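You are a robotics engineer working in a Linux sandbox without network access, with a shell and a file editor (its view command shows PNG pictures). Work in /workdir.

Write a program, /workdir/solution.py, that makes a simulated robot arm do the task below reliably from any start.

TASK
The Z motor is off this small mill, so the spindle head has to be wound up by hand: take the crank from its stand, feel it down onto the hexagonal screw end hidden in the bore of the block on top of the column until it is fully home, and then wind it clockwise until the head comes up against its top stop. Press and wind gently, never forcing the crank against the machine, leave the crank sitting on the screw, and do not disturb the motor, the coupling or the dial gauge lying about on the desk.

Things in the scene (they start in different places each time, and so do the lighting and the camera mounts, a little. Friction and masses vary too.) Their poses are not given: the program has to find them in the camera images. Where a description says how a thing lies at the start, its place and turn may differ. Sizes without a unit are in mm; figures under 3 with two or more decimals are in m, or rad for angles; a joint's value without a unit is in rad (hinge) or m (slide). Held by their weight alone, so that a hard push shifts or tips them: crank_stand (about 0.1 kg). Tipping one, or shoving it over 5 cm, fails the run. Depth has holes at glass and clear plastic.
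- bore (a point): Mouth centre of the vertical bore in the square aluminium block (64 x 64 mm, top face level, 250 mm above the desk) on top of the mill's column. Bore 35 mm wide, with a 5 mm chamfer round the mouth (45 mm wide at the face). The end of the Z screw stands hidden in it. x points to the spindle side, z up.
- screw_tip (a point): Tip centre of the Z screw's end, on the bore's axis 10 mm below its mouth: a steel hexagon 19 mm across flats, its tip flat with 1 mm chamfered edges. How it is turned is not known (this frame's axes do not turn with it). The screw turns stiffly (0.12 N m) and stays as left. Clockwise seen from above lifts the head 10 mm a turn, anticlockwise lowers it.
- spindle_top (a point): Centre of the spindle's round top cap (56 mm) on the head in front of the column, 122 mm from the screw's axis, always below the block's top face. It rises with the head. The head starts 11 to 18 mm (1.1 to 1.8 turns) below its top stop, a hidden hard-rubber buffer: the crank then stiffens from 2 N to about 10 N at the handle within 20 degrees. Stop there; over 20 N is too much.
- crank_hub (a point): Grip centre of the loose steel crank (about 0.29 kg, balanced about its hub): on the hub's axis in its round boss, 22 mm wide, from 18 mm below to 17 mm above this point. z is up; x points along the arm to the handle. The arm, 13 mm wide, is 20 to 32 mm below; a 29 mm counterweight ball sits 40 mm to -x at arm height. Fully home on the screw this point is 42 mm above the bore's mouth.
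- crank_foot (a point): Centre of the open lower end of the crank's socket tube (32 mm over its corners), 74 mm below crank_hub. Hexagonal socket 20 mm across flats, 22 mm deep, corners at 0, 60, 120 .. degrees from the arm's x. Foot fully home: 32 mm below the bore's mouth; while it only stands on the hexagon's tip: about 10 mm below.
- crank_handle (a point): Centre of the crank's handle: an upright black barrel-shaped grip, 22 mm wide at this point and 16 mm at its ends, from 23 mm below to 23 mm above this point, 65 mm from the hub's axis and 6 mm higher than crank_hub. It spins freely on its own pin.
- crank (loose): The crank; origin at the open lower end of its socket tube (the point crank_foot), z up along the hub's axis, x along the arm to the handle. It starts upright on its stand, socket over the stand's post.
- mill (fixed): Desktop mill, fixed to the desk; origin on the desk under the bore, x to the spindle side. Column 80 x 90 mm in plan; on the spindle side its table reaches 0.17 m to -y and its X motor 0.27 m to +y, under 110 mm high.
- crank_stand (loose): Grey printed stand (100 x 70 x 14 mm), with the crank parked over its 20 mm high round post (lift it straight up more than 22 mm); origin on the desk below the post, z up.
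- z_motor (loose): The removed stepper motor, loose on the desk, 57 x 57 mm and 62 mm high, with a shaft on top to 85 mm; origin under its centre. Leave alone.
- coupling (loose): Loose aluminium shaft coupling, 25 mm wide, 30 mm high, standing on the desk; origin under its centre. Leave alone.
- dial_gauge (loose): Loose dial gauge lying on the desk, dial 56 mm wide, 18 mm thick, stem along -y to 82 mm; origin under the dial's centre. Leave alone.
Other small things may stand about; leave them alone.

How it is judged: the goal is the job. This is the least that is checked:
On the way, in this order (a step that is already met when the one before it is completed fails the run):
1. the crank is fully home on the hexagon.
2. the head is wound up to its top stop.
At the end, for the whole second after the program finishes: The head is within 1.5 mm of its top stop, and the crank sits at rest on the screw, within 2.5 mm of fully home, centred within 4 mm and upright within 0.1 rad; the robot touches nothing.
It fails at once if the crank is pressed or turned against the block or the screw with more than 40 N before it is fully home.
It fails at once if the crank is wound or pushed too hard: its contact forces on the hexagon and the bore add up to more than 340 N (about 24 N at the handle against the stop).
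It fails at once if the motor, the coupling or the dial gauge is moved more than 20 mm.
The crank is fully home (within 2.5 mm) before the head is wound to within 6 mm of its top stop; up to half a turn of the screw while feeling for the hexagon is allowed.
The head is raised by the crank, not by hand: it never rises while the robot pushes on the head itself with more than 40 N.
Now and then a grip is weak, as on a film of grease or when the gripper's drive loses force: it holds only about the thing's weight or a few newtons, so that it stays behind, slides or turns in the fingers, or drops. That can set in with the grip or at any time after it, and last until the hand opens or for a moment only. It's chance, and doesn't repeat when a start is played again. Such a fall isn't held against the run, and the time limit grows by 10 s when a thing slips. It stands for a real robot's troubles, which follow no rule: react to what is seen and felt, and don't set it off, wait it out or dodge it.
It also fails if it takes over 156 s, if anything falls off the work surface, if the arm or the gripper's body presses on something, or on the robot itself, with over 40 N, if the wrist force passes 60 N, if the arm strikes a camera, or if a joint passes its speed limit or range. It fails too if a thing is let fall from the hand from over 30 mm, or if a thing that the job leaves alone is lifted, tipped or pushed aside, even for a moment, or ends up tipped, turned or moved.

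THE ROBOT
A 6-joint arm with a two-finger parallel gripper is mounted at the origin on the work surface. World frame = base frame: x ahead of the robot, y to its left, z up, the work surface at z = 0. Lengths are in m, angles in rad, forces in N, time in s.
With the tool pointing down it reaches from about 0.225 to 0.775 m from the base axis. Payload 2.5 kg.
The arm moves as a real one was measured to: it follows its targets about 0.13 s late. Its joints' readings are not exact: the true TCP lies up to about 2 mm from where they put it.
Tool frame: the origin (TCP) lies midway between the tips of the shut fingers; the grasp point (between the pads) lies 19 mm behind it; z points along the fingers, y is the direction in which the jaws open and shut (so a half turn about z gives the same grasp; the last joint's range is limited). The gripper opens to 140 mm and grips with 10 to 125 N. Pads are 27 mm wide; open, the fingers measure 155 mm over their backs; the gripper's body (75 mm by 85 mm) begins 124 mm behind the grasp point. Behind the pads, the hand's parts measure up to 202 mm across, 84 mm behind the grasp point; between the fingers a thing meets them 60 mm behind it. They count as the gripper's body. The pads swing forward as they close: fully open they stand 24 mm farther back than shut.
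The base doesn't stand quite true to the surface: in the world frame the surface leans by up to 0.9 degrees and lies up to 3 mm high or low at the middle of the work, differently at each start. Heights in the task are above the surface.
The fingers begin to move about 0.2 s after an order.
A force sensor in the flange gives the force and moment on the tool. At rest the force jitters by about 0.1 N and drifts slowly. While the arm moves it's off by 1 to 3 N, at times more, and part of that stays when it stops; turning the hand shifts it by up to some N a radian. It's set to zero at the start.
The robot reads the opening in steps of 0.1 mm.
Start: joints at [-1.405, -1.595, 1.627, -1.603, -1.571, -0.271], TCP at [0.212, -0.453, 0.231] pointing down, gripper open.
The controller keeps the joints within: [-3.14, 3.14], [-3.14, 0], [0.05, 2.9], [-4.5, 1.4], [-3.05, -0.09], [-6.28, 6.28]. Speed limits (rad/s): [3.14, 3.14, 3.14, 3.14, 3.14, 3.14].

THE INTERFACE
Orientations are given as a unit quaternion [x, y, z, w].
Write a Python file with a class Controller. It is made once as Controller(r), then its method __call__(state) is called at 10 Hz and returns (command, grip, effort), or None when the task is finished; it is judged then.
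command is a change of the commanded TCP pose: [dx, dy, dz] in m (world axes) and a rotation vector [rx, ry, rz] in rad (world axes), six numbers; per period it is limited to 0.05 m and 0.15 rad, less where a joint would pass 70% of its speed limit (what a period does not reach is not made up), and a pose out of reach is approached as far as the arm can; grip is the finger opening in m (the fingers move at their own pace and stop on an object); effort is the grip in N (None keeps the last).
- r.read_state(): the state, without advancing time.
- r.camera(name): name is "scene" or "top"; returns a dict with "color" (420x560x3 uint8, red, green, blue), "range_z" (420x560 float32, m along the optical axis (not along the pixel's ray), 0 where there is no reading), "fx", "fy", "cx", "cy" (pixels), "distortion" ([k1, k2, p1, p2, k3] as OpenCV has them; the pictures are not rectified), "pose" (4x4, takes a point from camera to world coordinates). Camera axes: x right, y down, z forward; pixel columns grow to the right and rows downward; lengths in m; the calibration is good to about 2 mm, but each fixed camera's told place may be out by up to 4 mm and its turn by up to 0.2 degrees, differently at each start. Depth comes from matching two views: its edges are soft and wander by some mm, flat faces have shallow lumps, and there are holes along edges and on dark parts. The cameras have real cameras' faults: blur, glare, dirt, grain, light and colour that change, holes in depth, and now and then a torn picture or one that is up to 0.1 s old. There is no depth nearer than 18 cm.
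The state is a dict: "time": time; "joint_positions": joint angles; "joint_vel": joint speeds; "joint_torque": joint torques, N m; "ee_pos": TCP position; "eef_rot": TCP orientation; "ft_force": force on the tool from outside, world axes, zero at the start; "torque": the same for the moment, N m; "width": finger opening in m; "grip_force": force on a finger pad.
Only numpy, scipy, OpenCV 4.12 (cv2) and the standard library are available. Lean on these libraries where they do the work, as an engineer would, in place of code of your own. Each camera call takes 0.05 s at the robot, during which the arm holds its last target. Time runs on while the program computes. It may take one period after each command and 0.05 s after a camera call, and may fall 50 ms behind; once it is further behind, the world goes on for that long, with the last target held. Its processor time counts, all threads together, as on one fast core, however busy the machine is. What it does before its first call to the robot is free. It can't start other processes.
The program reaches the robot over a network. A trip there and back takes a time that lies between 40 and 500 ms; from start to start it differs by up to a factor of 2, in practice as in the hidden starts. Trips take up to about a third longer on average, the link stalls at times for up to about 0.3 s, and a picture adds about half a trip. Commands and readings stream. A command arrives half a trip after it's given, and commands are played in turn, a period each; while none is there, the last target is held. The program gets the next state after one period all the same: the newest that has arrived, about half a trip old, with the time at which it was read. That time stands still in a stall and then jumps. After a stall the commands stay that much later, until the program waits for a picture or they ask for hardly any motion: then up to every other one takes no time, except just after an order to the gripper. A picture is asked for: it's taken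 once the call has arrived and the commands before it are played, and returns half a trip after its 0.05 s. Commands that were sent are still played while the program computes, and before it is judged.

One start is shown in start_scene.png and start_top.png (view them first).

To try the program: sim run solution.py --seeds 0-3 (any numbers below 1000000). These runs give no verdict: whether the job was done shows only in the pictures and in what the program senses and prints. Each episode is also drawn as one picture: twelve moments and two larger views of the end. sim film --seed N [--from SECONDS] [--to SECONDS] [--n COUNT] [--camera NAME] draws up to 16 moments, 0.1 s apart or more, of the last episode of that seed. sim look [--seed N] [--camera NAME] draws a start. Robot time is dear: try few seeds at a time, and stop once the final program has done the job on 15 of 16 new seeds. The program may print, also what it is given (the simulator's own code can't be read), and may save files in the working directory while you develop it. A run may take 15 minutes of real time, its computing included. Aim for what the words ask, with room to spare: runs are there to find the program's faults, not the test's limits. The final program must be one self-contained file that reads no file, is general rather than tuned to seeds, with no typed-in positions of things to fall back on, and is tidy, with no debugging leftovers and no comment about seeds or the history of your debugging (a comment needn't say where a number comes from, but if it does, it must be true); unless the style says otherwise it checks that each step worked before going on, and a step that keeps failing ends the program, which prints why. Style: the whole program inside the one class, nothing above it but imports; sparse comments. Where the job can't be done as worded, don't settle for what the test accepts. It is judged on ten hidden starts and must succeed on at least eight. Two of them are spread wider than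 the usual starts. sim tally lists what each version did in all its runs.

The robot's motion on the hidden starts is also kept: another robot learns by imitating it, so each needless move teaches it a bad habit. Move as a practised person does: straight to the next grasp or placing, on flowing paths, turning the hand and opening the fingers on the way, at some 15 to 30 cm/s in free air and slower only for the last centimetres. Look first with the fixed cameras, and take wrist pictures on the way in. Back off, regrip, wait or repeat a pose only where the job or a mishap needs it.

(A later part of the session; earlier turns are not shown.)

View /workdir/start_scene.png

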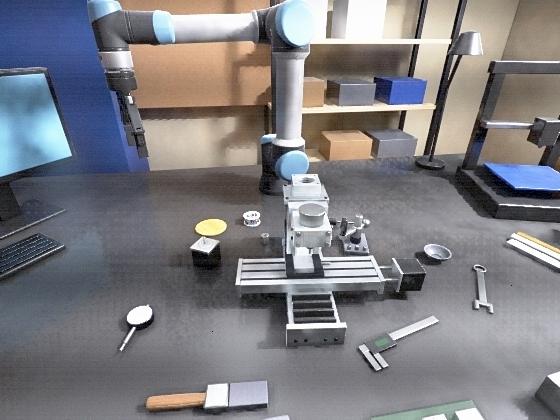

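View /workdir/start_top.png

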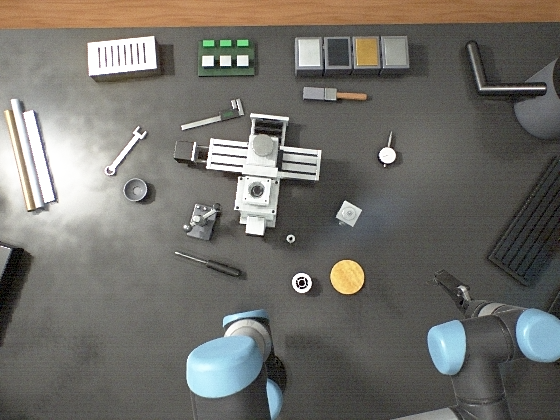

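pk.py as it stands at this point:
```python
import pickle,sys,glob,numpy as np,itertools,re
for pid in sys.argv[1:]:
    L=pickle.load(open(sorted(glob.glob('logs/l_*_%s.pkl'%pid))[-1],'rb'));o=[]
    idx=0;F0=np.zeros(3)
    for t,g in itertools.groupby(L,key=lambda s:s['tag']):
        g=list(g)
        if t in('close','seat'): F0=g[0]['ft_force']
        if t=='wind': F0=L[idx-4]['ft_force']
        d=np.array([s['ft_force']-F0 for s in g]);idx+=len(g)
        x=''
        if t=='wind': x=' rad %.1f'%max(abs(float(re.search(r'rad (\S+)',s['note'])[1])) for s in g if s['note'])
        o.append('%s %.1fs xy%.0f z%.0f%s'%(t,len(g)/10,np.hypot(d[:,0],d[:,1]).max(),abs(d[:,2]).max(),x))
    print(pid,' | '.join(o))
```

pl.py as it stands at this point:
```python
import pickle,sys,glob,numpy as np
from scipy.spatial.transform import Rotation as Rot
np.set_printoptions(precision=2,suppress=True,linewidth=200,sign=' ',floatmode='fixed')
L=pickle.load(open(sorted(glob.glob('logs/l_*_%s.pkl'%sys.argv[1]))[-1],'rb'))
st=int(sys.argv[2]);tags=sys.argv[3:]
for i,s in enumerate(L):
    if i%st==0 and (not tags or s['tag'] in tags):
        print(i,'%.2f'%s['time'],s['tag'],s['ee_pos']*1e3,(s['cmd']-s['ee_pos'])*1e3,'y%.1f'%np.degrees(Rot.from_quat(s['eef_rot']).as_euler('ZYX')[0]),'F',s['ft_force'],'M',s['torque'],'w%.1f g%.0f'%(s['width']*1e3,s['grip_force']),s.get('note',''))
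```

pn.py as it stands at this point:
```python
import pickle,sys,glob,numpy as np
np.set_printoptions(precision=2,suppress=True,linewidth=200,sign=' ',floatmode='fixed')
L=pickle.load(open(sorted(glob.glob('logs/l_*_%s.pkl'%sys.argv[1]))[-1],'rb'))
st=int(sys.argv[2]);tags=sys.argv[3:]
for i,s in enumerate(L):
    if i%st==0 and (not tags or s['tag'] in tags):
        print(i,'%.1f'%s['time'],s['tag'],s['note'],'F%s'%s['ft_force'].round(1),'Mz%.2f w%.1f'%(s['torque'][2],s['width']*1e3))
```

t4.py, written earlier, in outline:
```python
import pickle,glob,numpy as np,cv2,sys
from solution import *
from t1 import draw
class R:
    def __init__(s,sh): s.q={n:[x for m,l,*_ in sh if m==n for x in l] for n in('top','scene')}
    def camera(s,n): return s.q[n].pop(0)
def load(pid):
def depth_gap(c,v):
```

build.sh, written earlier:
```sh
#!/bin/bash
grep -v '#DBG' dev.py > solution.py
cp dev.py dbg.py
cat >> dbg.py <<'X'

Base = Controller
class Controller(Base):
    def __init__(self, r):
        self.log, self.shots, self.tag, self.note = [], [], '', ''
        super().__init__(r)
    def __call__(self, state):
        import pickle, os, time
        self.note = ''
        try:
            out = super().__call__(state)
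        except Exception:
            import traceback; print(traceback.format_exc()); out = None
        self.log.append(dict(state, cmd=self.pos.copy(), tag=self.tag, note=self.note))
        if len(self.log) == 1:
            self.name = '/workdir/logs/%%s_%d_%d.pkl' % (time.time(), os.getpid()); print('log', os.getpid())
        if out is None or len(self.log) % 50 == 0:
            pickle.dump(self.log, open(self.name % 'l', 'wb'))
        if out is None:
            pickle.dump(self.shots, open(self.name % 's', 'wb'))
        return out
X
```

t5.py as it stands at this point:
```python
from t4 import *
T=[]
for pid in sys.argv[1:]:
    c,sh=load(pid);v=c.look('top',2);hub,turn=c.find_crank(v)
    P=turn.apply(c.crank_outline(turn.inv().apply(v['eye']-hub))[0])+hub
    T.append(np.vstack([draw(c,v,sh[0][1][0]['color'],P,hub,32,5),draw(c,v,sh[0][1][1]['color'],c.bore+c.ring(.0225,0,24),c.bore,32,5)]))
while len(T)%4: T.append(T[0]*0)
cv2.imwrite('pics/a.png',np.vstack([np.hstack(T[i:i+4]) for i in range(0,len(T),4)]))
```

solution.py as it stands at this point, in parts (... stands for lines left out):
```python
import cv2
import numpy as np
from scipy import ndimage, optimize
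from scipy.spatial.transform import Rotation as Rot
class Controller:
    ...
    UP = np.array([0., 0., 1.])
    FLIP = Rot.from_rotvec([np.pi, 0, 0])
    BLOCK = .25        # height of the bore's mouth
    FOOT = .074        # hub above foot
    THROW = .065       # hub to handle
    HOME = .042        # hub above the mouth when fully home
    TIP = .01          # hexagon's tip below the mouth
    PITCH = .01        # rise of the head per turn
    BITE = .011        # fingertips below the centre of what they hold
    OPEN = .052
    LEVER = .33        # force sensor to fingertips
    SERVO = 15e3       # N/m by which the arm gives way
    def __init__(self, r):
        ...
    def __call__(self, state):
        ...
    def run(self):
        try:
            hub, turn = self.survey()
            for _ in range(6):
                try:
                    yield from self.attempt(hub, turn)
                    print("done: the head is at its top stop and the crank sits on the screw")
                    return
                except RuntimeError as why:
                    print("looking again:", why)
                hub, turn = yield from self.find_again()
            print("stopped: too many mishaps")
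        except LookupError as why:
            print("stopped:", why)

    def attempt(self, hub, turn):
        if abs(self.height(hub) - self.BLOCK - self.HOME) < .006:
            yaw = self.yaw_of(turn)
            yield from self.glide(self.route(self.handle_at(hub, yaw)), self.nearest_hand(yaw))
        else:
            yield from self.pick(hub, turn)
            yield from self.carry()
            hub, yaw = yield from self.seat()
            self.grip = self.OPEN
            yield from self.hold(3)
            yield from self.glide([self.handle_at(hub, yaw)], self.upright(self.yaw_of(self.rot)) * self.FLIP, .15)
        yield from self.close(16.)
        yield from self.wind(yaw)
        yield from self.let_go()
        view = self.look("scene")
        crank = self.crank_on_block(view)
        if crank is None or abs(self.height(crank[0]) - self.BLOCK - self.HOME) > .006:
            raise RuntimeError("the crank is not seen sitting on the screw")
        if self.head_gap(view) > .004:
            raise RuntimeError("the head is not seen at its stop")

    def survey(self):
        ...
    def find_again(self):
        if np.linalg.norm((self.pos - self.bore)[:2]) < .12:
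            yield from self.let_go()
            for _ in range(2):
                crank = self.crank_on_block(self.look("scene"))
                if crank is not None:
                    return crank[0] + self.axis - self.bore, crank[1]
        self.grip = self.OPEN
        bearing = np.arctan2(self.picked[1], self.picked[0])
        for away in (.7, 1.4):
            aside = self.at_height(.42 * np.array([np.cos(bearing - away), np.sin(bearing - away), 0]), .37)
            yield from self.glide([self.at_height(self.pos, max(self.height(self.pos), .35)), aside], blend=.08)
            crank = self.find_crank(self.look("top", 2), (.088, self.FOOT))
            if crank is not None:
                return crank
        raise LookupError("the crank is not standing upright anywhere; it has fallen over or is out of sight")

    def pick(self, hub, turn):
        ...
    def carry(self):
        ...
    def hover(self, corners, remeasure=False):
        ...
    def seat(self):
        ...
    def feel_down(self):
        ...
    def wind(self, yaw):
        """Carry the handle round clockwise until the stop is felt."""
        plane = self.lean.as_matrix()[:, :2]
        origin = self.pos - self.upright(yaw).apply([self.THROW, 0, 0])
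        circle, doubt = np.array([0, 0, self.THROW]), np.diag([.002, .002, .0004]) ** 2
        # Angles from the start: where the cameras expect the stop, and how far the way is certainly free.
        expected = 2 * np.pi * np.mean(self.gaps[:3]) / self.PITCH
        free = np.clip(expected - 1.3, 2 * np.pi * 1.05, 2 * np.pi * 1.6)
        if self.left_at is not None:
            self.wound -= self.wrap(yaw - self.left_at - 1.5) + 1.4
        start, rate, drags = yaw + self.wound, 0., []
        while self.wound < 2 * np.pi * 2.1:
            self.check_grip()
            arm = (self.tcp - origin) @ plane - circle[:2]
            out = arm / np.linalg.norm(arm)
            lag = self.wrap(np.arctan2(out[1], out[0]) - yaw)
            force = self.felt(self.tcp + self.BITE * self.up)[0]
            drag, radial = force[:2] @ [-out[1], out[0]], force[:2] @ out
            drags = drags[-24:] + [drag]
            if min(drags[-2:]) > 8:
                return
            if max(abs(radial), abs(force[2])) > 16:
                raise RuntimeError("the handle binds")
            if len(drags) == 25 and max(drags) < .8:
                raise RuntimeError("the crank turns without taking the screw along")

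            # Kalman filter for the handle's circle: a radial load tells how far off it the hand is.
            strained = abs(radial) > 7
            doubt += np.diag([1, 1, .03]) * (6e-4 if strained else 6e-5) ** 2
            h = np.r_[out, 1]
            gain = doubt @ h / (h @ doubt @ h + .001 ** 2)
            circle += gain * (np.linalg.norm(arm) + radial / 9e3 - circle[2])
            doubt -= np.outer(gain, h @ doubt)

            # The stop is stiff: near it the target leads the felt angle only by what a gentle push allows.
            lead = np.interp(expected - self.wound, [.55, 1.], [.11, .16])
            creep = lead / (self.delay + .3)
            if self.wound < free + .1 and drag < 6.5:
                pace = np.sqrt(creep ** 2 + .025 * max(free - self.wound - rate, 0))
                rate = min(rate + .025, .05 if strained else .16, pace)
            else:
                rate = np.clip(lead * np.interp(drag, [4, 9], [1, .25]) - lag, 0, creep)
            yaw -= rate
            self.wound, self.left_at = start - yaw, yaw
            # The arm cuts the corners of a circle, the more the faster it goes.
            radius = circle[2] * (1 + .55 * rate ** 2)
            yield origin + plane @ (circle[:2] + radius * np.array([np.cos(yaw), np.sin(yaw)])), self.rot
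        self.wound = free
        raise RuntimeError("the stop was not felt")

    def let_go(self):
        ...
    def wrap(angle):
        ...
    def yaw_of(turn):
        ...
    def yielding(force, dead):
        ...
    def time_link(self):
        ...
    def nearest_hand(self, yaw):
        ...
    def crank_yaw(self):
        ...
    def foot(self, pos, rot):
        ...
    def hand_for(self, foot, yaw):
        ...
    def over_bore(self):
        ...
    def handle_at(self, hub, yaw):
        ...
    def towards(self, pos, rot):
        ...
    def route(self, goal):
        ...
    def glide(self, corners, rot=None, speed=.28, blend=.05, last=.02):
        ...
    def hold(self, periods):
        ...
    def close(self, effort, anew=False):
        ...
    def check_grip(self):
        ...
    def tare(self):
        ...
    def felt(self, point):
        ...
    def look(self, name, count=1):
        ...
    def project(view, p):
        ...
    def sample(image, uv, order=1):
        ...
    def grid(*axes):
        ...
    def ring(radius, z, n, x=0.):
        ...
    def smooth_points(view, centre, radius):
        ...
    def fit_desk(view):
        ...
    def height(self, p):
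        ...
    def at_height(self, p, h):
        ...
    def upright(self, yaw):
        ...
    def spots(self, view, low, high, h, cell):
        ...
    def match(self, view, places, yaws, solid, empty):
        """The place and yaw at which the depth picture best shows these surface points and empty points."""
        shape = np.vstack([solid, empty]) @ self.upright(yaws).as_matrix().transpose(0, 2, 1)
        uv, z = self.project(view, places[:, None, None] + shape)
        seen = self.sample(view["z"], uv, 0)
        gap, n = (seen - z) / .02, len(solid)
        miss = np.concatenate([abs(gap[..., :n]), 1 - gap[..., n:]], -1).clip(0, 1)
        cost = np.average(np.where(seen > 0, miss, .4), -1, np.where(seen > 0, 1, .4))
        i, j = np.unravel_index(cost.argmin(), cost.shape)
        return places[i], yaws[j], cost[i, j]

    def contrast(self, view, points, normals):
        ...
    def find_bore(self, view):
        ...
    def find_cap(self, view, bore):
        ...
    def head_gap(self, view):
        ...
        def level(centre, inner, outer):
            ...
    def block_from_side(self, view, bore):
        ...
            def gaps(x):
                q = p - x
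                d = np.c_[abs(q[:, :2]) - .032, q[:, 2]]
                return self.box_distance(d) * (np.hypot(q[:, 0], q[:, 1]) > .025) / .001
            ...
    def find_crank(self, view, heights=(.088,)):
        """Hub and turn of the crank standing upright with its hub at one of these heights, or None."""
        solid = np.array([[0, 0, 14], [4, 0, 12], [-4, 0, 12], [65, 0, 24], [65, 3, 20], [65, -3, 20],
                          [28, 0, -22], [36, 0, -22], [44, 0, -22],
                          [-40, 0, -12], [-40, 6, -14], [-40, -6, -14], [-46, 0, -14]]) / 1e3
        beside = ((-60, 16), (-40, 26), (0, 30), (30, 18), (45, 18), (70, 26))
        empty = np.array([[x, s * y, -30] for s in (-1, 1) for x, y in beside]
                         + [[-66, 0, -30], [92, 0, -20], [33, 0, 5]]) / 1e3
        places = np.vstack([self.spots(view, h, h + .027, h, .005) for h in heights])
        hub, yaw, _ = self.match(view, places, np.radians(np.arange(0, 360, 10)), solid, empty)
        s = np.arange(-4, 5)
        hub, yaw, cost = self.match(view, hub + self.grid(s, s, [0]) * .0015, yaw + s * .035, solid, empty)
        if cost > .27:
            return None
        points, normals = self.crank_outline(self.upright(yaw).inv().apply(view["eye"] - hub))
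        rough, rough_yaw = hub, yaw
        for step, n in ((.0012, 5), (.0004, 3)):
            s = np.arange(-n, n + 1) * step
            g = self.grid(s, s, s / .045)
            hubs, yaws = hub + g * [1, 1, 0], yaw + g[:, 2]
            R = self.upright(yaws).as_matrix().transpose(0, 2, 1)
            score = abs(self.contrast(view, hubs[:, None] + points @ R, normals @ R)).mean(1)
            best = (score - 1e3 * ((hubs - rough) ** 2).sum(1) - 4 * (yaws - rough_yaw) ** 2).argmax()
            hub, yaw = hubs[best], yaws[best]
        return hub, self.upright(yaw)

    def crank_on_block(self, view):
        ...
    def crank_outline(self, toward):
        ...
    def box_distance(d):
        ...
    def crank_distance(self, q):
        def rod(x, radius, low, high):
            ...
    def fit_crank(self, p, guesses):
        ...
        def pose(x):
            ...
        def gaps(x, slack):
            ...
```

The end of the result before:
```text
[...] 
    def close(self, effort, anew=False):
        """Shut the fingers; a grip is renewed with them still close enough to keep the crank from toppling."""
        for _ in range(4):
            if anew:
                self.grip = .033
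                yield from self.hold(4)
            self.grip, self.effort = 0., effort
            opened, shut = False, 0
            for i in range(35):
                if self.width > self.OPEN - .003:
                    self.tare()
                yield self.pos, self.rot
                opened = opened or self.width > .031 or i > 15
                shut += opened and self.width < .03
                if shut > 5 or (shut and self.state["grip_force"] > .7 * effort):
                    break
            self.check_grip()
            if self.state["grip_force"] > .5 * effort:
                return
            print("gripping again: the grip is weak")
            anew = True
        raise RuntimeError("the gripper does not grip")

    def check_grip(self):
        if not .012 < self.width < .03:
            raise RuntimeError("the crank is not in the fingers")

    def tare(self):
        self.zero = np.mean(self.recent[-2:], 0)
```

```bash
cd /workdir; python3 - <<'E'
s=open('dev.py').read()
def rep(a,b):
    global s
    assert a in s, a
    s=s.replace(a,b)
rep('''        for away in (.7, 1.4):
            aside = self.at_height(.42 * np.array([np.cos(bearing - away), np.sin(bearing - away), 0]), .37)
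''','''        for away in np.maximum([bearing - .7, bearing - 1.4], -1.6):
            aside = self.at_height(.42 * np.array([np.cos(away), np.sin(away), 0]), .37)
''')
rep('''        shape = np.vstack([solid, empty]) @''','''        if not len(places):
            return None, None, np.inf
        shape = np.vstack([solid, empty]) @''')
rep('''        hub, yaw, _ = self.match(view, places, np.radians(np.arange(0, 360, 10)), solid, empty)
''','''        hub, yaw, _ = self.match(view, places, np.radians(np.arange(0, 360, 10)), solid, empty)
        if hub is None:
            return None
''')
rep("return self.box_distance(d) * (np.hypot(q[:, 0], q[:, 1]) > .025) / .001","return np.r_[self.box_distance(d) * (np.hypot(q[:, 0], q[:, 1]) > .025) / .001, x / .02]")
rep('''print("done: the head is at its top stop and the crank sits on the screw")''','''print(f"done: the head is at its top stop after {self.wound / 2 / np.pi:.2f} turns")''')
rep("how far the way is certainly free","how far the way can be taken as free")
rep('''        if self.left_at is not None:
''','''        if self.left_at is not None:
            # After a slip the crank has stayed behind the hand.
''')
rep('''            yield from self.glide([self.handle_at(hub, yaw)], self.upright(self.yaw_of(self.rot)) * self.FLIP, .15)
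''','''            level = self.upright(self.yaw_of(self.rot)) * self.FLIP
            yield from self.glide([self.handle_at(hub, yaw)], level, speed=.15)
''')
open('dev.py','w').write(s)
E
./build.sh; grep -n "DBG\|self.tag\|self.note\|a0" solution.py; awk 'length>120' solution.py; sim run solution.py --seeds 100-107
```

```text
seed 100: ran (102.0 s, 0.1 s of it while the program computed)
  peaks (forces smoothed over 0.04 s; joint_speed as a share of its limit): {'wrist_N': 33.41, 'joint_speed': 0.35}
  printed:
    looking again: the crank may have slid in the fingers, so its depth is in doubt
    landing the crank again: it has stuck or slipped
    landing the crank again: it has stuck or slipped
    landing the crank again: it has stuck or slipped
    landing the crank again: it has stuck or slipped
    stopped: the crank does not go onto the hexagon
seed 101: ran (41.53 s, 0.16 s of it while the program computed)
  peaks (forces smoothed over 0.04 s; joint_speed as a share of its limit): {'wrist_N': 12.54, 'joint_speed': 0.24}
  printed:
    done: the head is at its top stop after 1.60 turns
seed 102: ran (44.72 s, 0.17 s of it while the program computed)
  peaks (forces smoothed over 0.04 s; joint_speed as a share of its limit): {'wrist_N': 16.32, 'joint_speed': 0.48}
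  printed:
    looking again: the crank may have slid in the fingers, so its depth is in doubt
    done: the head is at its top stop after 1.74 turns
seed 103: ran (40.43 s, 0.11 s of it while the program computed)
  peaks (forces smoothed over 0.04 s; joint_speed as a share of its limit): {'wrist_N': 9.86, 'joint_speed': 0.21}
  printed:
    done: the head is at its top stop after 1.81 turns
seed 104: ran (44.37 s, 0.09 s of it while the program computed)
  peaks (forces smoothed over 0.04 s; joint_speed as a share of its limit): {'wrist_N': 11.87, 'joint_speed': 0.21}
  printed:
    done: the head is at its top stop after 1.64 turns
seed 105: ran (40.98 s, 0.11 s of it while the program computed)
  peaks (forces smoothed over 0.04 s; joint_speed as a share of its limit): {'wrist_N': 11.14, 'joint_speed': 0.23}
  printed:
    done: the head is at its top stop after 1.26 turns
seed 106: ran (50.46 s, 0.07 s of it while the program computed)
  peaks (forces smoothed over 0.04 s; joint_speed as a share of its limit): {'wrist_N': 11.62, 'joint_speed': 0.22}
  printed:
    done: the head is at its top stop after 1.55 turns
seed 107: ran (29.4 s)
  peaks (forces smoothed over 0.04 s; joint_speed as a share of its limit): {'wrist_N': 20.11, 'joint_speed': 0.24}
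  printed:
    landing the crank again: it has stuck or slipped
    looking again: the crank is not in the fingers
    stopped: the crank is not standing upright anywhere; it has fallen over or is out of sight
seed 100 drawn, picture: /workdir/pics/film_43_100.png
seed 101 drawn, picture: /workdir/pics/film_43_101.png
seed 102 drawn, picture: /workdir/pics/film_43_102.png
seed 103 drawn, picture: /workdir/pics/film_43_103.png
seed 104 drawn, picture: /workdir/pics/film_43_104.png
seed 105 drawn, picture: /workdir/pics/film_43_105.png
seed 106 drawn, picture: /workdir/pics/film_43_106.png
seed 107 drawn, picture: /workdir/pics/film_43_107.png
8 run
```

View /workdir/pics/film_43_100.png

View /workdir/pics/film_43_107.png

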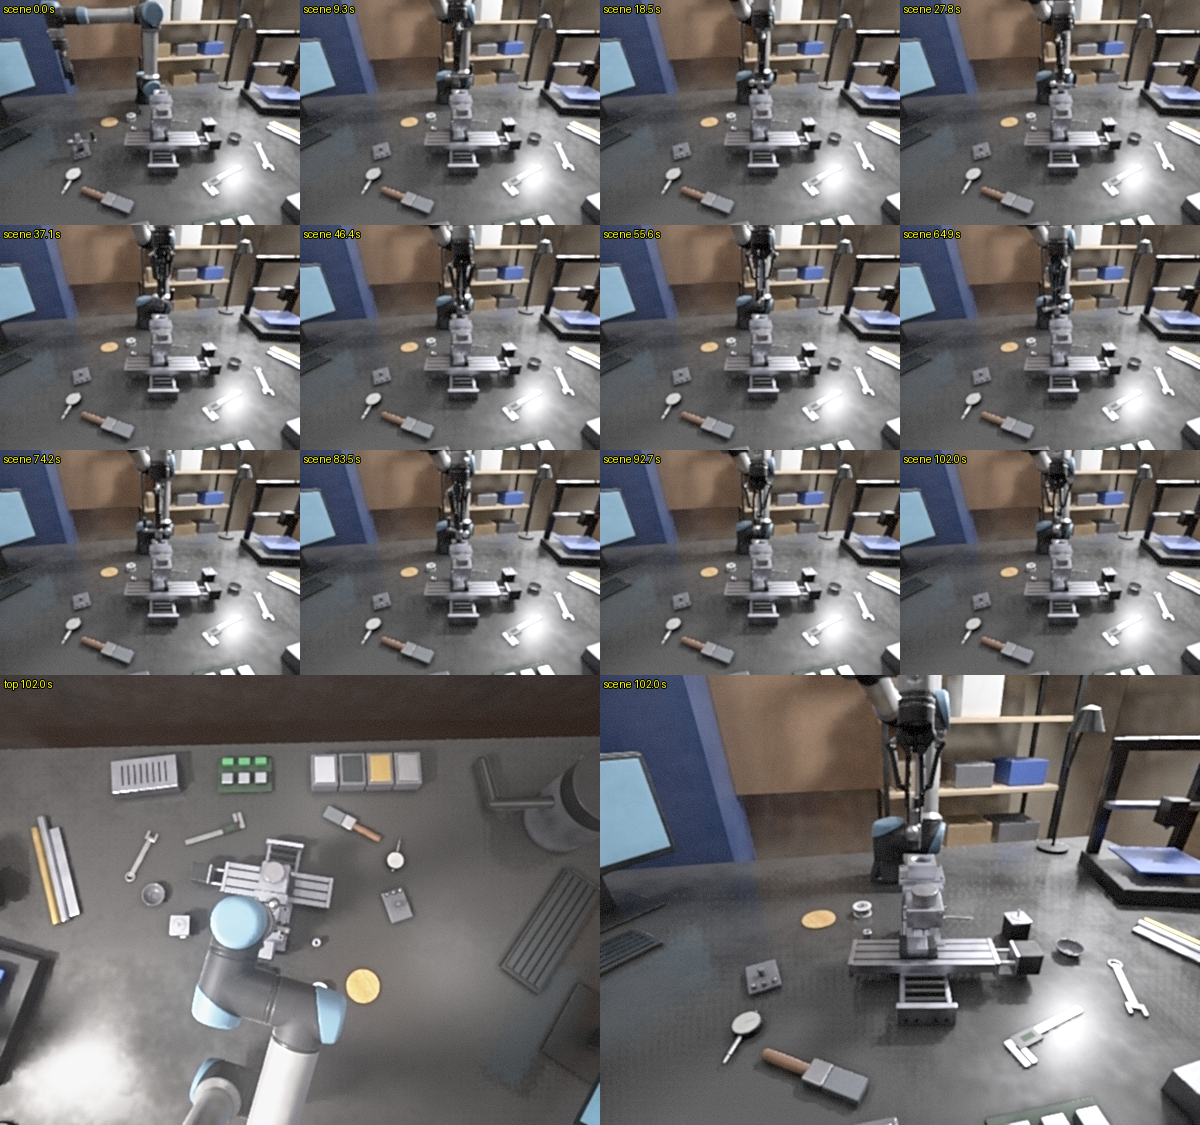

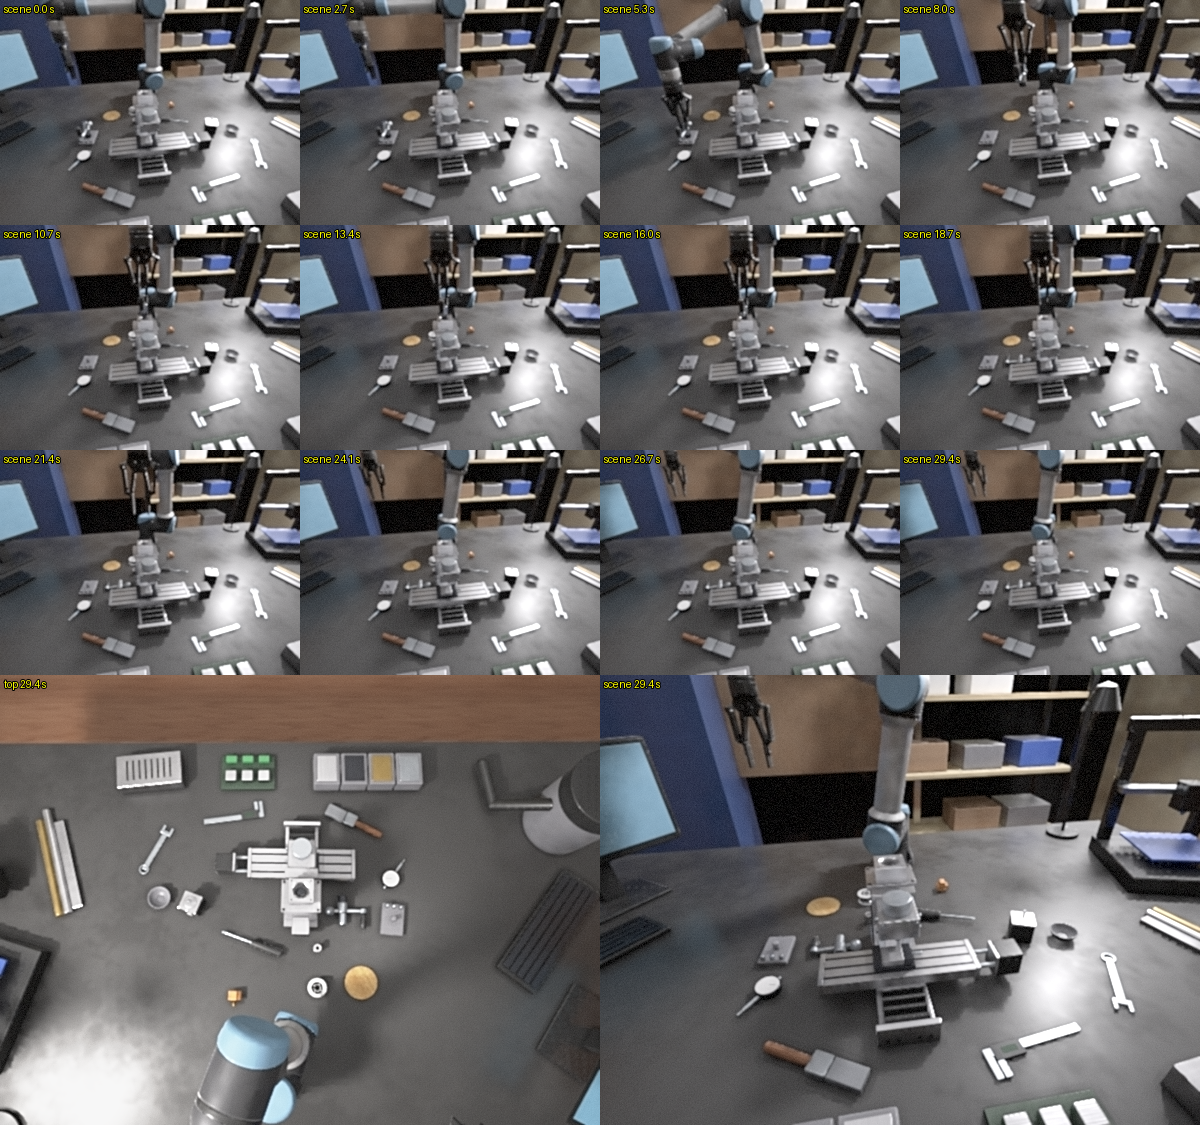

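```bash
cd /workdir; sim film --seed 107 --from 10 --to 19 --n 16; cp pics/$(ls -t pics | head -1) pics/f107.png; sim film --seed 100 --from 9 --to 40 --n 16; cp pics/$(ls -t pics | head -1) pics/f100.png; sim run dbg.py --seeds 100,102,107 | tee o.txt;  python3 pk.py $(awk '$1=="log"{print $2}' o.txt)
```

```text
picture: /workdir/pics/part_2_107.png
picture: /workdir/pics/part_3_100.png
seed 100: ran (75.68 s, 0.21 s of it while the program computed)
  peaks (forces smoothed over 0.04 s; joint_speed as a share of its limit): {'wrist_N': 32.67, 'joint_speed': 0.35}
  printed:
    bore cost 0.15 crank cost 0.13 survey [0.466 0.012 0.262] [ 1.8  5.1 -0.5] [ 0.525 -0.382  0.101] 1.51
    log 8241
    fit n 234 share 1.00 [-1.2 -1.8 88.8] [-0.   0.  -0.3] hover [ -2.1  -2.  -11.2] [-0.   0.  -0.3]
    looking again: the crank slides in the fingers
    fit n 146 share 1.00 [ 3.4  7.3 32.6] [-0.   0.   1.8] fit n 253 share 1.00 [-1.5  0.5 95.5] [-0.  -0.   0.7] hover [-5.4 -4.3 -4.5] [-0.  -0.   0.7]
    landing the crank again: it has stuck or slipped
    looking again: the crank is not in the fingers
    crank cost 0.31 crank cost 0.31 stopped: the crank is not standing upright anywhere; it has fallen over or is out of sight
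seed 102: ran (54.99 s, 0.06 s of it while the program computed)
  peaks (forces smoothed over 0.04 s; joint_speed as a share of its limit): {'wrist_N': 14.11, 'joint_speed': 0.48}
  printed:
    bore cost 0.08 crank cost 0.13 survey [ 0.424 -0.073  0.248] [-5.4 -5.4 -4.1] [0.441 0.164 0.091] 0.7
    log 8242
    fit n 146 share 0.97 [-0.5 -1.  98.3] [0.  2.3 1.6] hover [-0.4  0.1 -1.7] [0.  2.3 1.6]
    seated 37.3 tip 12.4 turned 52 t 30.6 D 6.6 [-0.6 -1.5  0. ] [-0.4 -1.7 -0. ]
    looking again: the crank may have slid in the fingers, so its depth is in doubt
    fit n 170 share 0.98 [ 1.  -4.3 43.3] [-0.   0.   8.8] stop turns 1.764 expected 1.735 drag 9.4 t 51.7 [-0.   3.4 65.4]
    fit n 175 share 0.99 [ 1.  -2.  44.2] [0. 0. 2.] end gap 0.7
    done: the head is at its top stop after 1.77 turns
seed 107: ran (32.92 s, 0.1 s of it while the program computed)
  peaks (forces smoothed over 0.04 s; joint_speed as a share of its limit): {'wrist_N': 16.57, 'joint_speed': 0.22}
  printed:
    bore cost 0.12 crank cost 0.09 survey [ 0.522 -0.078  0.246] [ 1.   3.2 -0.2] [ 0.479 -0.373  0.087] -0.21
    log 8244
    looking again: the crank is not in the fingers
    crank cost 0.11 fit n 213 share 0.99 [  3.7  -0.6 110.4] [-0.   0.  -3.9] hover [ 3.5 -1.4 10.4] [-0.   0.  -3.9]
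    landing the crank again: it has stuck or slipped
    fit n 189 share 0.63 [ 46.9 -13.1  68.1] [-0.  15.9 -4.4] fit n 179 share 0.50 [15.5  5.6 74.9] [ 0.  -0.  -6.6] fit n 195 share 0.46 [15.3  5.2 74.5] [ 0.  -4.4 -7.8] stopped: the crank is not seen in the fingers
seed 100 drawn, picture: /workdir/pics/film_46_100.png
seed 102 drawn, picture: /workdir/pics/film_46_102.png
seed 107 drawn, picture: /workdir/pics/film_46_107.png
3 run
8241 go 2.2s xy2 z2 | close 1.1s xy2 z5 | carry 3.7s xy3 z4 | seat 27.0s xy5 z36 | recover 1.2s xy2 z3 | go 1.2s xy3 z5 | close 1.0s xy5 z2 | carry 1.3s xy11 z9 | seat 18.5s xy6 z35 | reland 1.8s xy8 z13 | recover 4.8s xy5 z4
8242 go 3.8s xy3 z2 | close 0.8s xy1 z0 | carry 3.0s xy2 z5 | seat 20.8s xy3 z17 | recover 1.3s xy2 z14 | rego 2.2s xy2 z5 | wind 17.0s xy10 z5 rad 9.8 | leave 1.3s xy12 z5
8244 go 2.1s xy4 z1 | close 1.0s xy1 z1 | carry 1.0s xy2 z3 | recover 2.4s xy3 z2 | go 2.7s xy3 z2 | close 1.0s xy2 z3 | carry 3.4s xy4 z6 | seat 7.3s xy5 z20 | reland 2.8s xy6 z13
```

```bash
cd /workdir; python3 pl.py 8244 1 | sed -n '28,52p'; python3 pn.py 8244 4 seat reland | cut -c1-150
cat > t8.py <<'E'
from t4 import *
np.set_printoptions(precision=2)
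T=[]
for pid in sys.argv[1:]:
    c,sh=load(pid);c.shift={};row=[]
    for n,k in (('top',2),('scene',1)):
        v=c.look(n,k);pl=c.fit_desk(v);P=v['points'];h=P[...,2]-P[...,:2]@pl[:2]-pl[2]
        near=(np.linalg.norm((P-c.bore)[...,:2],axis=-1)<.03)&(h>.225)&(v['z']>0)
        print(pid,n,np.degrees(pl[:2]),(pl[2]+.5*pl[0])*1e3,'block pct',np.percentile(h[near],[50,75,90])*1e3,np.percentile(P[near][:,2],75)*1e3)
        im=cv2.applyColorMap(np.clip((h+.015)/.03*255,0,255).astype(np.uint8),cv2.COLORMAP_TURBO);im[v['z']==0]=0;row.append(im)
    T.append(np.hstack(row+[sh[0][1][0]['color'][...,::-1]]))
cv2.imwrite('pics/a.png',np.vstack(T))
E
python3 t8.py 8241 8242 8244; sim film --seed 107 --from 5 --to 7.5 --n 12
```

View /workdir/pics/a.png

```text
27 4.92 close [ 479.18 -371.29   78.32] [ 0.03 -0.05 -2.56] y-12.0 F [ 1.65  2.16 -0.03] M [-0.02  0.02 -0.07] w52.0 g0 
28 5.03 close [ 479.16 -371.29   76.31] [ 0.04 -0.05 -0.55] y-12.0 F [ 1.74  2.08 -0.05] M [-0.03  0.03 -0.08] w52.0 g0 
29 5.12 close [ 479.20 -371.31   75.87] [ 0.01 -0.03 -0.11] y-12.0 F [ 1.37  2.29  0.61] M [-0.03  0.03 -0.08] w52.0 g0 
30 5.17 close [ 479.20 -371.33   75.82] [ 0.00 -0.01 -0.05] y-12.0 F [ 1.50  2.56  0.20] M [-0.04  0.03 -0.07] w48.0 g0 
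31 5.32 carry [ 479.33 -371.29   75.92] [-0.11 -0.01  4.85] y-12.0 F [ 1.06  3.53  2.72] M [ 0.42  0.15 -0.10] w18.9 g58 
32 5.42 carry [ 479.30 -371.27   75.92] [-0.05  0.06 14.85] y-12.0 F [ 1.45  3.40  2.58] M [ 0.38  0.13 -0.09] w18.9 g58 
33 5.47 carry [ 479.31 -371.16   75.85] [-0.03  0.08 29.92] y-12.0 F [ 1.67  4.25  2.68] M [ 0.61 -0.10 -0.07] w18.9 g59 
34 5.54 carry [ 479.28 -371.15   75.78] [  0.06   0.23  49.99] y-12.0 F [ 1.29  2.89 -0.57] M [ 0.32 -0.04 -0.08] w20.6 g25 
35 5.73 carry [ 479.22 -371.17   75.69] [  0.17   0.46  75.08] y-12.0 F [ 1.65  3.06 -0.37] M [ 0.29 -0.01 -0.06] w21.6 g7 
36 5.83 carry [ 479.21 -371.17   75.67] [   0.24    0.67  100.10] y-12.0 F [ 1.52  2.70 -0.46] M [ 0.28 -0.01 -0.07] w21.6 g7 
37 5.92 carry [ 479.13 -371.09   76.06] [   0.38    0.81  124.70] y-12.0 F [ 2.48  2.80 -1.60] M [ 0.20 -0.02 -0.07] w21.6 g7 
38 6.01 carry [ 479.11 -371.07   78.83] [   0.46    1.00  146.94] y-12.0 F [ 2.49  2.88 -0.68] M [ 0.16 -0.01 -0.05] w21.6 g7 
39 6.12 carry [ 479.20 -371.08   87.51] [   0.44    1.22  163.25] y-12.0 F [ 1.64  2.37 -1.53] M [ 0.15 -0.02 -0.06] w21.6 g5 
40 6.19 carry [ 479.19 -371.01   94.66] [   0.64    2.23  181.06] y-12.0 F [ 1.01  1.44 -1.96] M [ 0.14 -0.04 -0.05] w21.5 g5 
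41 6.29 recover [ 479.33 -371.01  109.18] [   0.50    2.23  171.55] y-12.0 F [-0.48  1.74 -0.25] M [ 0.07  0.02 -0.04] w10.7 g0 
42 6.39 recover [ 479.43 -370.99  129.22] [   0.39    2.21  161.51] y-12.0 F [ 0.45  1.84 -0.27] M [-0.00 -0.02 -0.05] w0.0 g0 
43 6.50 recover [ 479.66 -370.96  155.22] [   0.16    2.18  150.51] y-12.0 F [ 1.09  2.17 -0.57] M [-0.00 -0.02 -0.06] w0.0 g0 
44 6.60 recover [ 479.77 -370.80  180.07] [ -3.02   1.70 145.16] y-12.0 F [ 2.93  2.90  0.08] M [-0.02  0.01 -0.08] w0.0 g0 
45 6.72 recover [ 479.89 -370.61  209.11] [-21.46  -0.45 132.33] y-12.0 F [ 1.80  2.28 -0.48] M [-0.01  0.01 -0.06] w0.0 g0 
46 6.80 recover [ 479.90 -370.39  228.71] [-48.04  -3.51 120.80] y-12.0 F [ 2.21  2.36  0.51] M [-0.01 -0.00 -0.05] w0.0 g0 
47 6.93 recover [ 480.10 -369.75  261.03] [-75.88  -7.10  91.78] y-12.0 F [ 2.61  1.04  0.83] M [-0.01 -0.01 -0.05] w0.0 g0 
48 7.03 recover [ 480.15 -369.32  274.98] [-103.72  -10.51   79.39] y-12.0 F [ 0.59  2.51  0.22] M [ 0.01 -0.00 -0.09] w0.0 g0 
49 7.11 recover [ 479.93 -368.92  282.76] [-131.31  -13.88   73.12] y-12.0 F [ 1.35  3.53 -0.02] M [-0.01  0.01 -0.08] w6.0 g0 
50 7.20 recover [ 479.87 -368.82  293.13] [-159.04  -16.95   64.27] y-12.0 F [ 1.02  2.81 -1.47] M [-0.02 -0.01 -0.06] w28.6 g0 
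51 7.33 recover [ 478.26 -369.09  313.05] [-185.23  -19.66   45.87] y-12.0 F [ 2.16  1.26  0.34] M [ 0.02 -0.22 -0.06] w51.9 g0 
136 18.5 seat sunk -36.0 depth -34.4 turned 0 yaw -13.4 f [-0.  -0.1 -0.2] tw 0.00 ax [0. 0.] D 8.0 F[ 1.00  1.60 -4.00] Mz-0.05 w25.0
140 18.9 seat sunk -36.0 depth -12.4 turned 0 yaw -13.4 f [ 0.  -0.1 -0.1] tw 0.01 ax [0. 0.] D 8.0 F[ 0.60  1.30 -3.90] Mz-0.05 w25.0
144 19.3 seat sunk -32.9 depth -3.7 turned 0 yaw -13.4 f [-0.2 -0.2  1.3] tw -0.00 ax [0. 0.] D 8.0 F[ 2.20  2.60 -2.50] Mz-0.05 w25.0
148 19.7 seat sunk -11.9 depth -1.9 turned 0 yaw -13.4 f [-0.1 -0.2 -0.6] tw -0.01 ax [0. 0.] D 8.0 F[ 1.20  2.10 -4.00] Mz-0.06 w25.0
152 20.1 seat sunk -3.4 depth -1.1 turned 0 yaw -13.4 f [-0.1 -0.2  0.5] tw -0.01 ax [0. 0.] D 8.0 F[ 1.30  2.20 -2.90] Mz-0.06 w25.0
156 20.5 seat sunk -1.7 depth 0.5 turned 0 yaw -13.4 f [-0.1 -0.2  0.9] tw -0.01 ax [0. 0.] D 8.0 F[ 1.60  2.10 -2.30] Mz-0.06 w25.0
160 21.0 seat sunk -0.8 depth 2.2 turned 0 yaw -13.4 f [-0.1 -0.2  0.6] tw 0.00 ax [0. 0.] D 8.0 F[ 1.60  2.10 -2.50] Mz-0.05 w25.0
164 21.4 seat sunk 0.8 depth 3.8 turned 0 yaw -13.4 f [-0.1 -0.2  0.2] tw 0.02 ax [0. 0.] D 8.0 F[ 1.40  1.80 -2.60] Mz-0.04 w25.0
168 21.7 seat sunk 2.3 depth 5.4 turned 0 yaw -13.4 f [-0.2 -0.2  0.1] tw -0.01 ax [0. 0.] D 8.0 F[ 1.40  2.20 -2.60] Mz-0.07 w25.0
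172 22.1 seat sunk 3.5 depth 6.2 turned 0 yaw -13.4 f [0.9 0.2 6. ] tw -0.00 ax [0.1 0. ] D 8.0 F[ 2.60  2.00  3.30] Mz-0.06 w25.0
176 22.5 seat sunk 4.1 depth 4.6 turned 0 yaw -13.4 f [ 2.1  0.5 14.1] tw -0.01 ax [0.8 0.2] D 8.0 F[  4.40   2.60  11.50] Mz-0.06 w25.0
180 22.9 seat sunk 4.6 depth 4.9 turned 0 yaw -13.4 f [ 2.9  0.7 19.1] tw -0.01 ax [2.  0.4] D 8.0 F[  5.30   2.80  16.40] Mz-0.05 w25.0
184 23.4 seat sunk 4.2 depth 5.0 turned 0 yaw -13.4 f [ 0.6 -0.4  9.9] tw 0.00 ax [2.8 0.6] D 8.0 F[ 2.50  1.70  7.20] Mz-0.05 w25.0
188 23.7 seat sunk 4.3 depth 5.0 turned 0 yaw -13.4 f [-0.5 -1.7  9. ] tw 0.03 ax [2.8 0.1] D 8.0 F[ 1.50  0.50  6.30] Mz-0.04 w25.0
192 24.1 seat sunk 4.5 depth 5.3 turned 0 yaw -13.4 f [-1.3 -2.1  8.8] tw 0.06 ax [ 2.4 -0.8] D 8.0 F[ 0.50 -0.00  6.10] Mz-0.01 w25.0
196 24.5 seat sunk 4.6 depth 5.4 turned 0 yaw -13.4 f [-1.  -0.7  8.9] tw 0.02 ax [ 1.9 -1.4] D 8.0 F[ 0.80  1.10  6.20] Mz-0.05 w25.0
200 24.9 seat sunk 4.6 depth 5.4 turned 0 yaw -13.4 f [ 0.1  2.1 10.7] tw -0.04 ax [ 1.8 -0.9] D 8.0 F[ 2.30  4.10  8.00] Mz-0.09 w25.0
204 25.3 seat sunk 4.7 depth 5.4 turned 0 yaw -13.4 f [ 0.9  4.1 11.3] tw -0.07 ax [2.1 0.6] D 8.0 F[ 2.80  6.00  8.70] Mz-0.11 w25.0
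208 25.8 seat sunk 4.6 depth 5.4 turned 0 yaw -13.4 f [ 0.8  2.7 11.1] tw -0.04 ax [2.5 2.2] D 8.0 F[ 3.10  4.50  8.50] Mz-0.09 w25.0
212 26.1 reland  F[ 2.00 -0.30  8.50] Mz0.00 w25.0
216 26.6 reland  F[ 1.10 -4.80  8.50] Mz0.05 w25.0
220 27.0 reland  F[ 1.10  2.40  0.10] Mz-0.08 w32.9
224 27.3 reland  F[-0.20  1.50 -0.80] Mz-0.07 w25.0
228 27.8 reland  F[ 0.10  1.80 -0.60] Mz-0.06 w25.0
232 29.0 reland  F[ 1.20  2.00 -3.60] Mz-0.05 w25.0
236 31.0 reland  F[ 1.40  1.70 -3.40] Mz-0.06 w25.0
8241 top [-0.53 -0.16] 11.679600282639406 block pct [242.17 245.18 247.15] 257.09032924345854
8241 scene [-0.5  -0.12] 0.264987448742403 block pct [247.61 248.93 250.27] 249.55030186004214
8242 top [0.08 0.65] 1.1126009175094138 block pct [244.13 248.5  250.31] 248.7129158885703
8242 scene [-0.02  0.67] -0.7460292777636925 block pct [245.24 247.2  249.65] 245.5703086586432
8244 top [-0.14 -0.48] -4.329413406542104 block pct [243.68 247.97 249.66] 244.15530686095056
8244 scene [-0.34 -0.27] -3.6098149149918584 block pct [247.08 248.98 249.74] 245.66721855793716
picture: /workdir/pics/part_4_107.png
```

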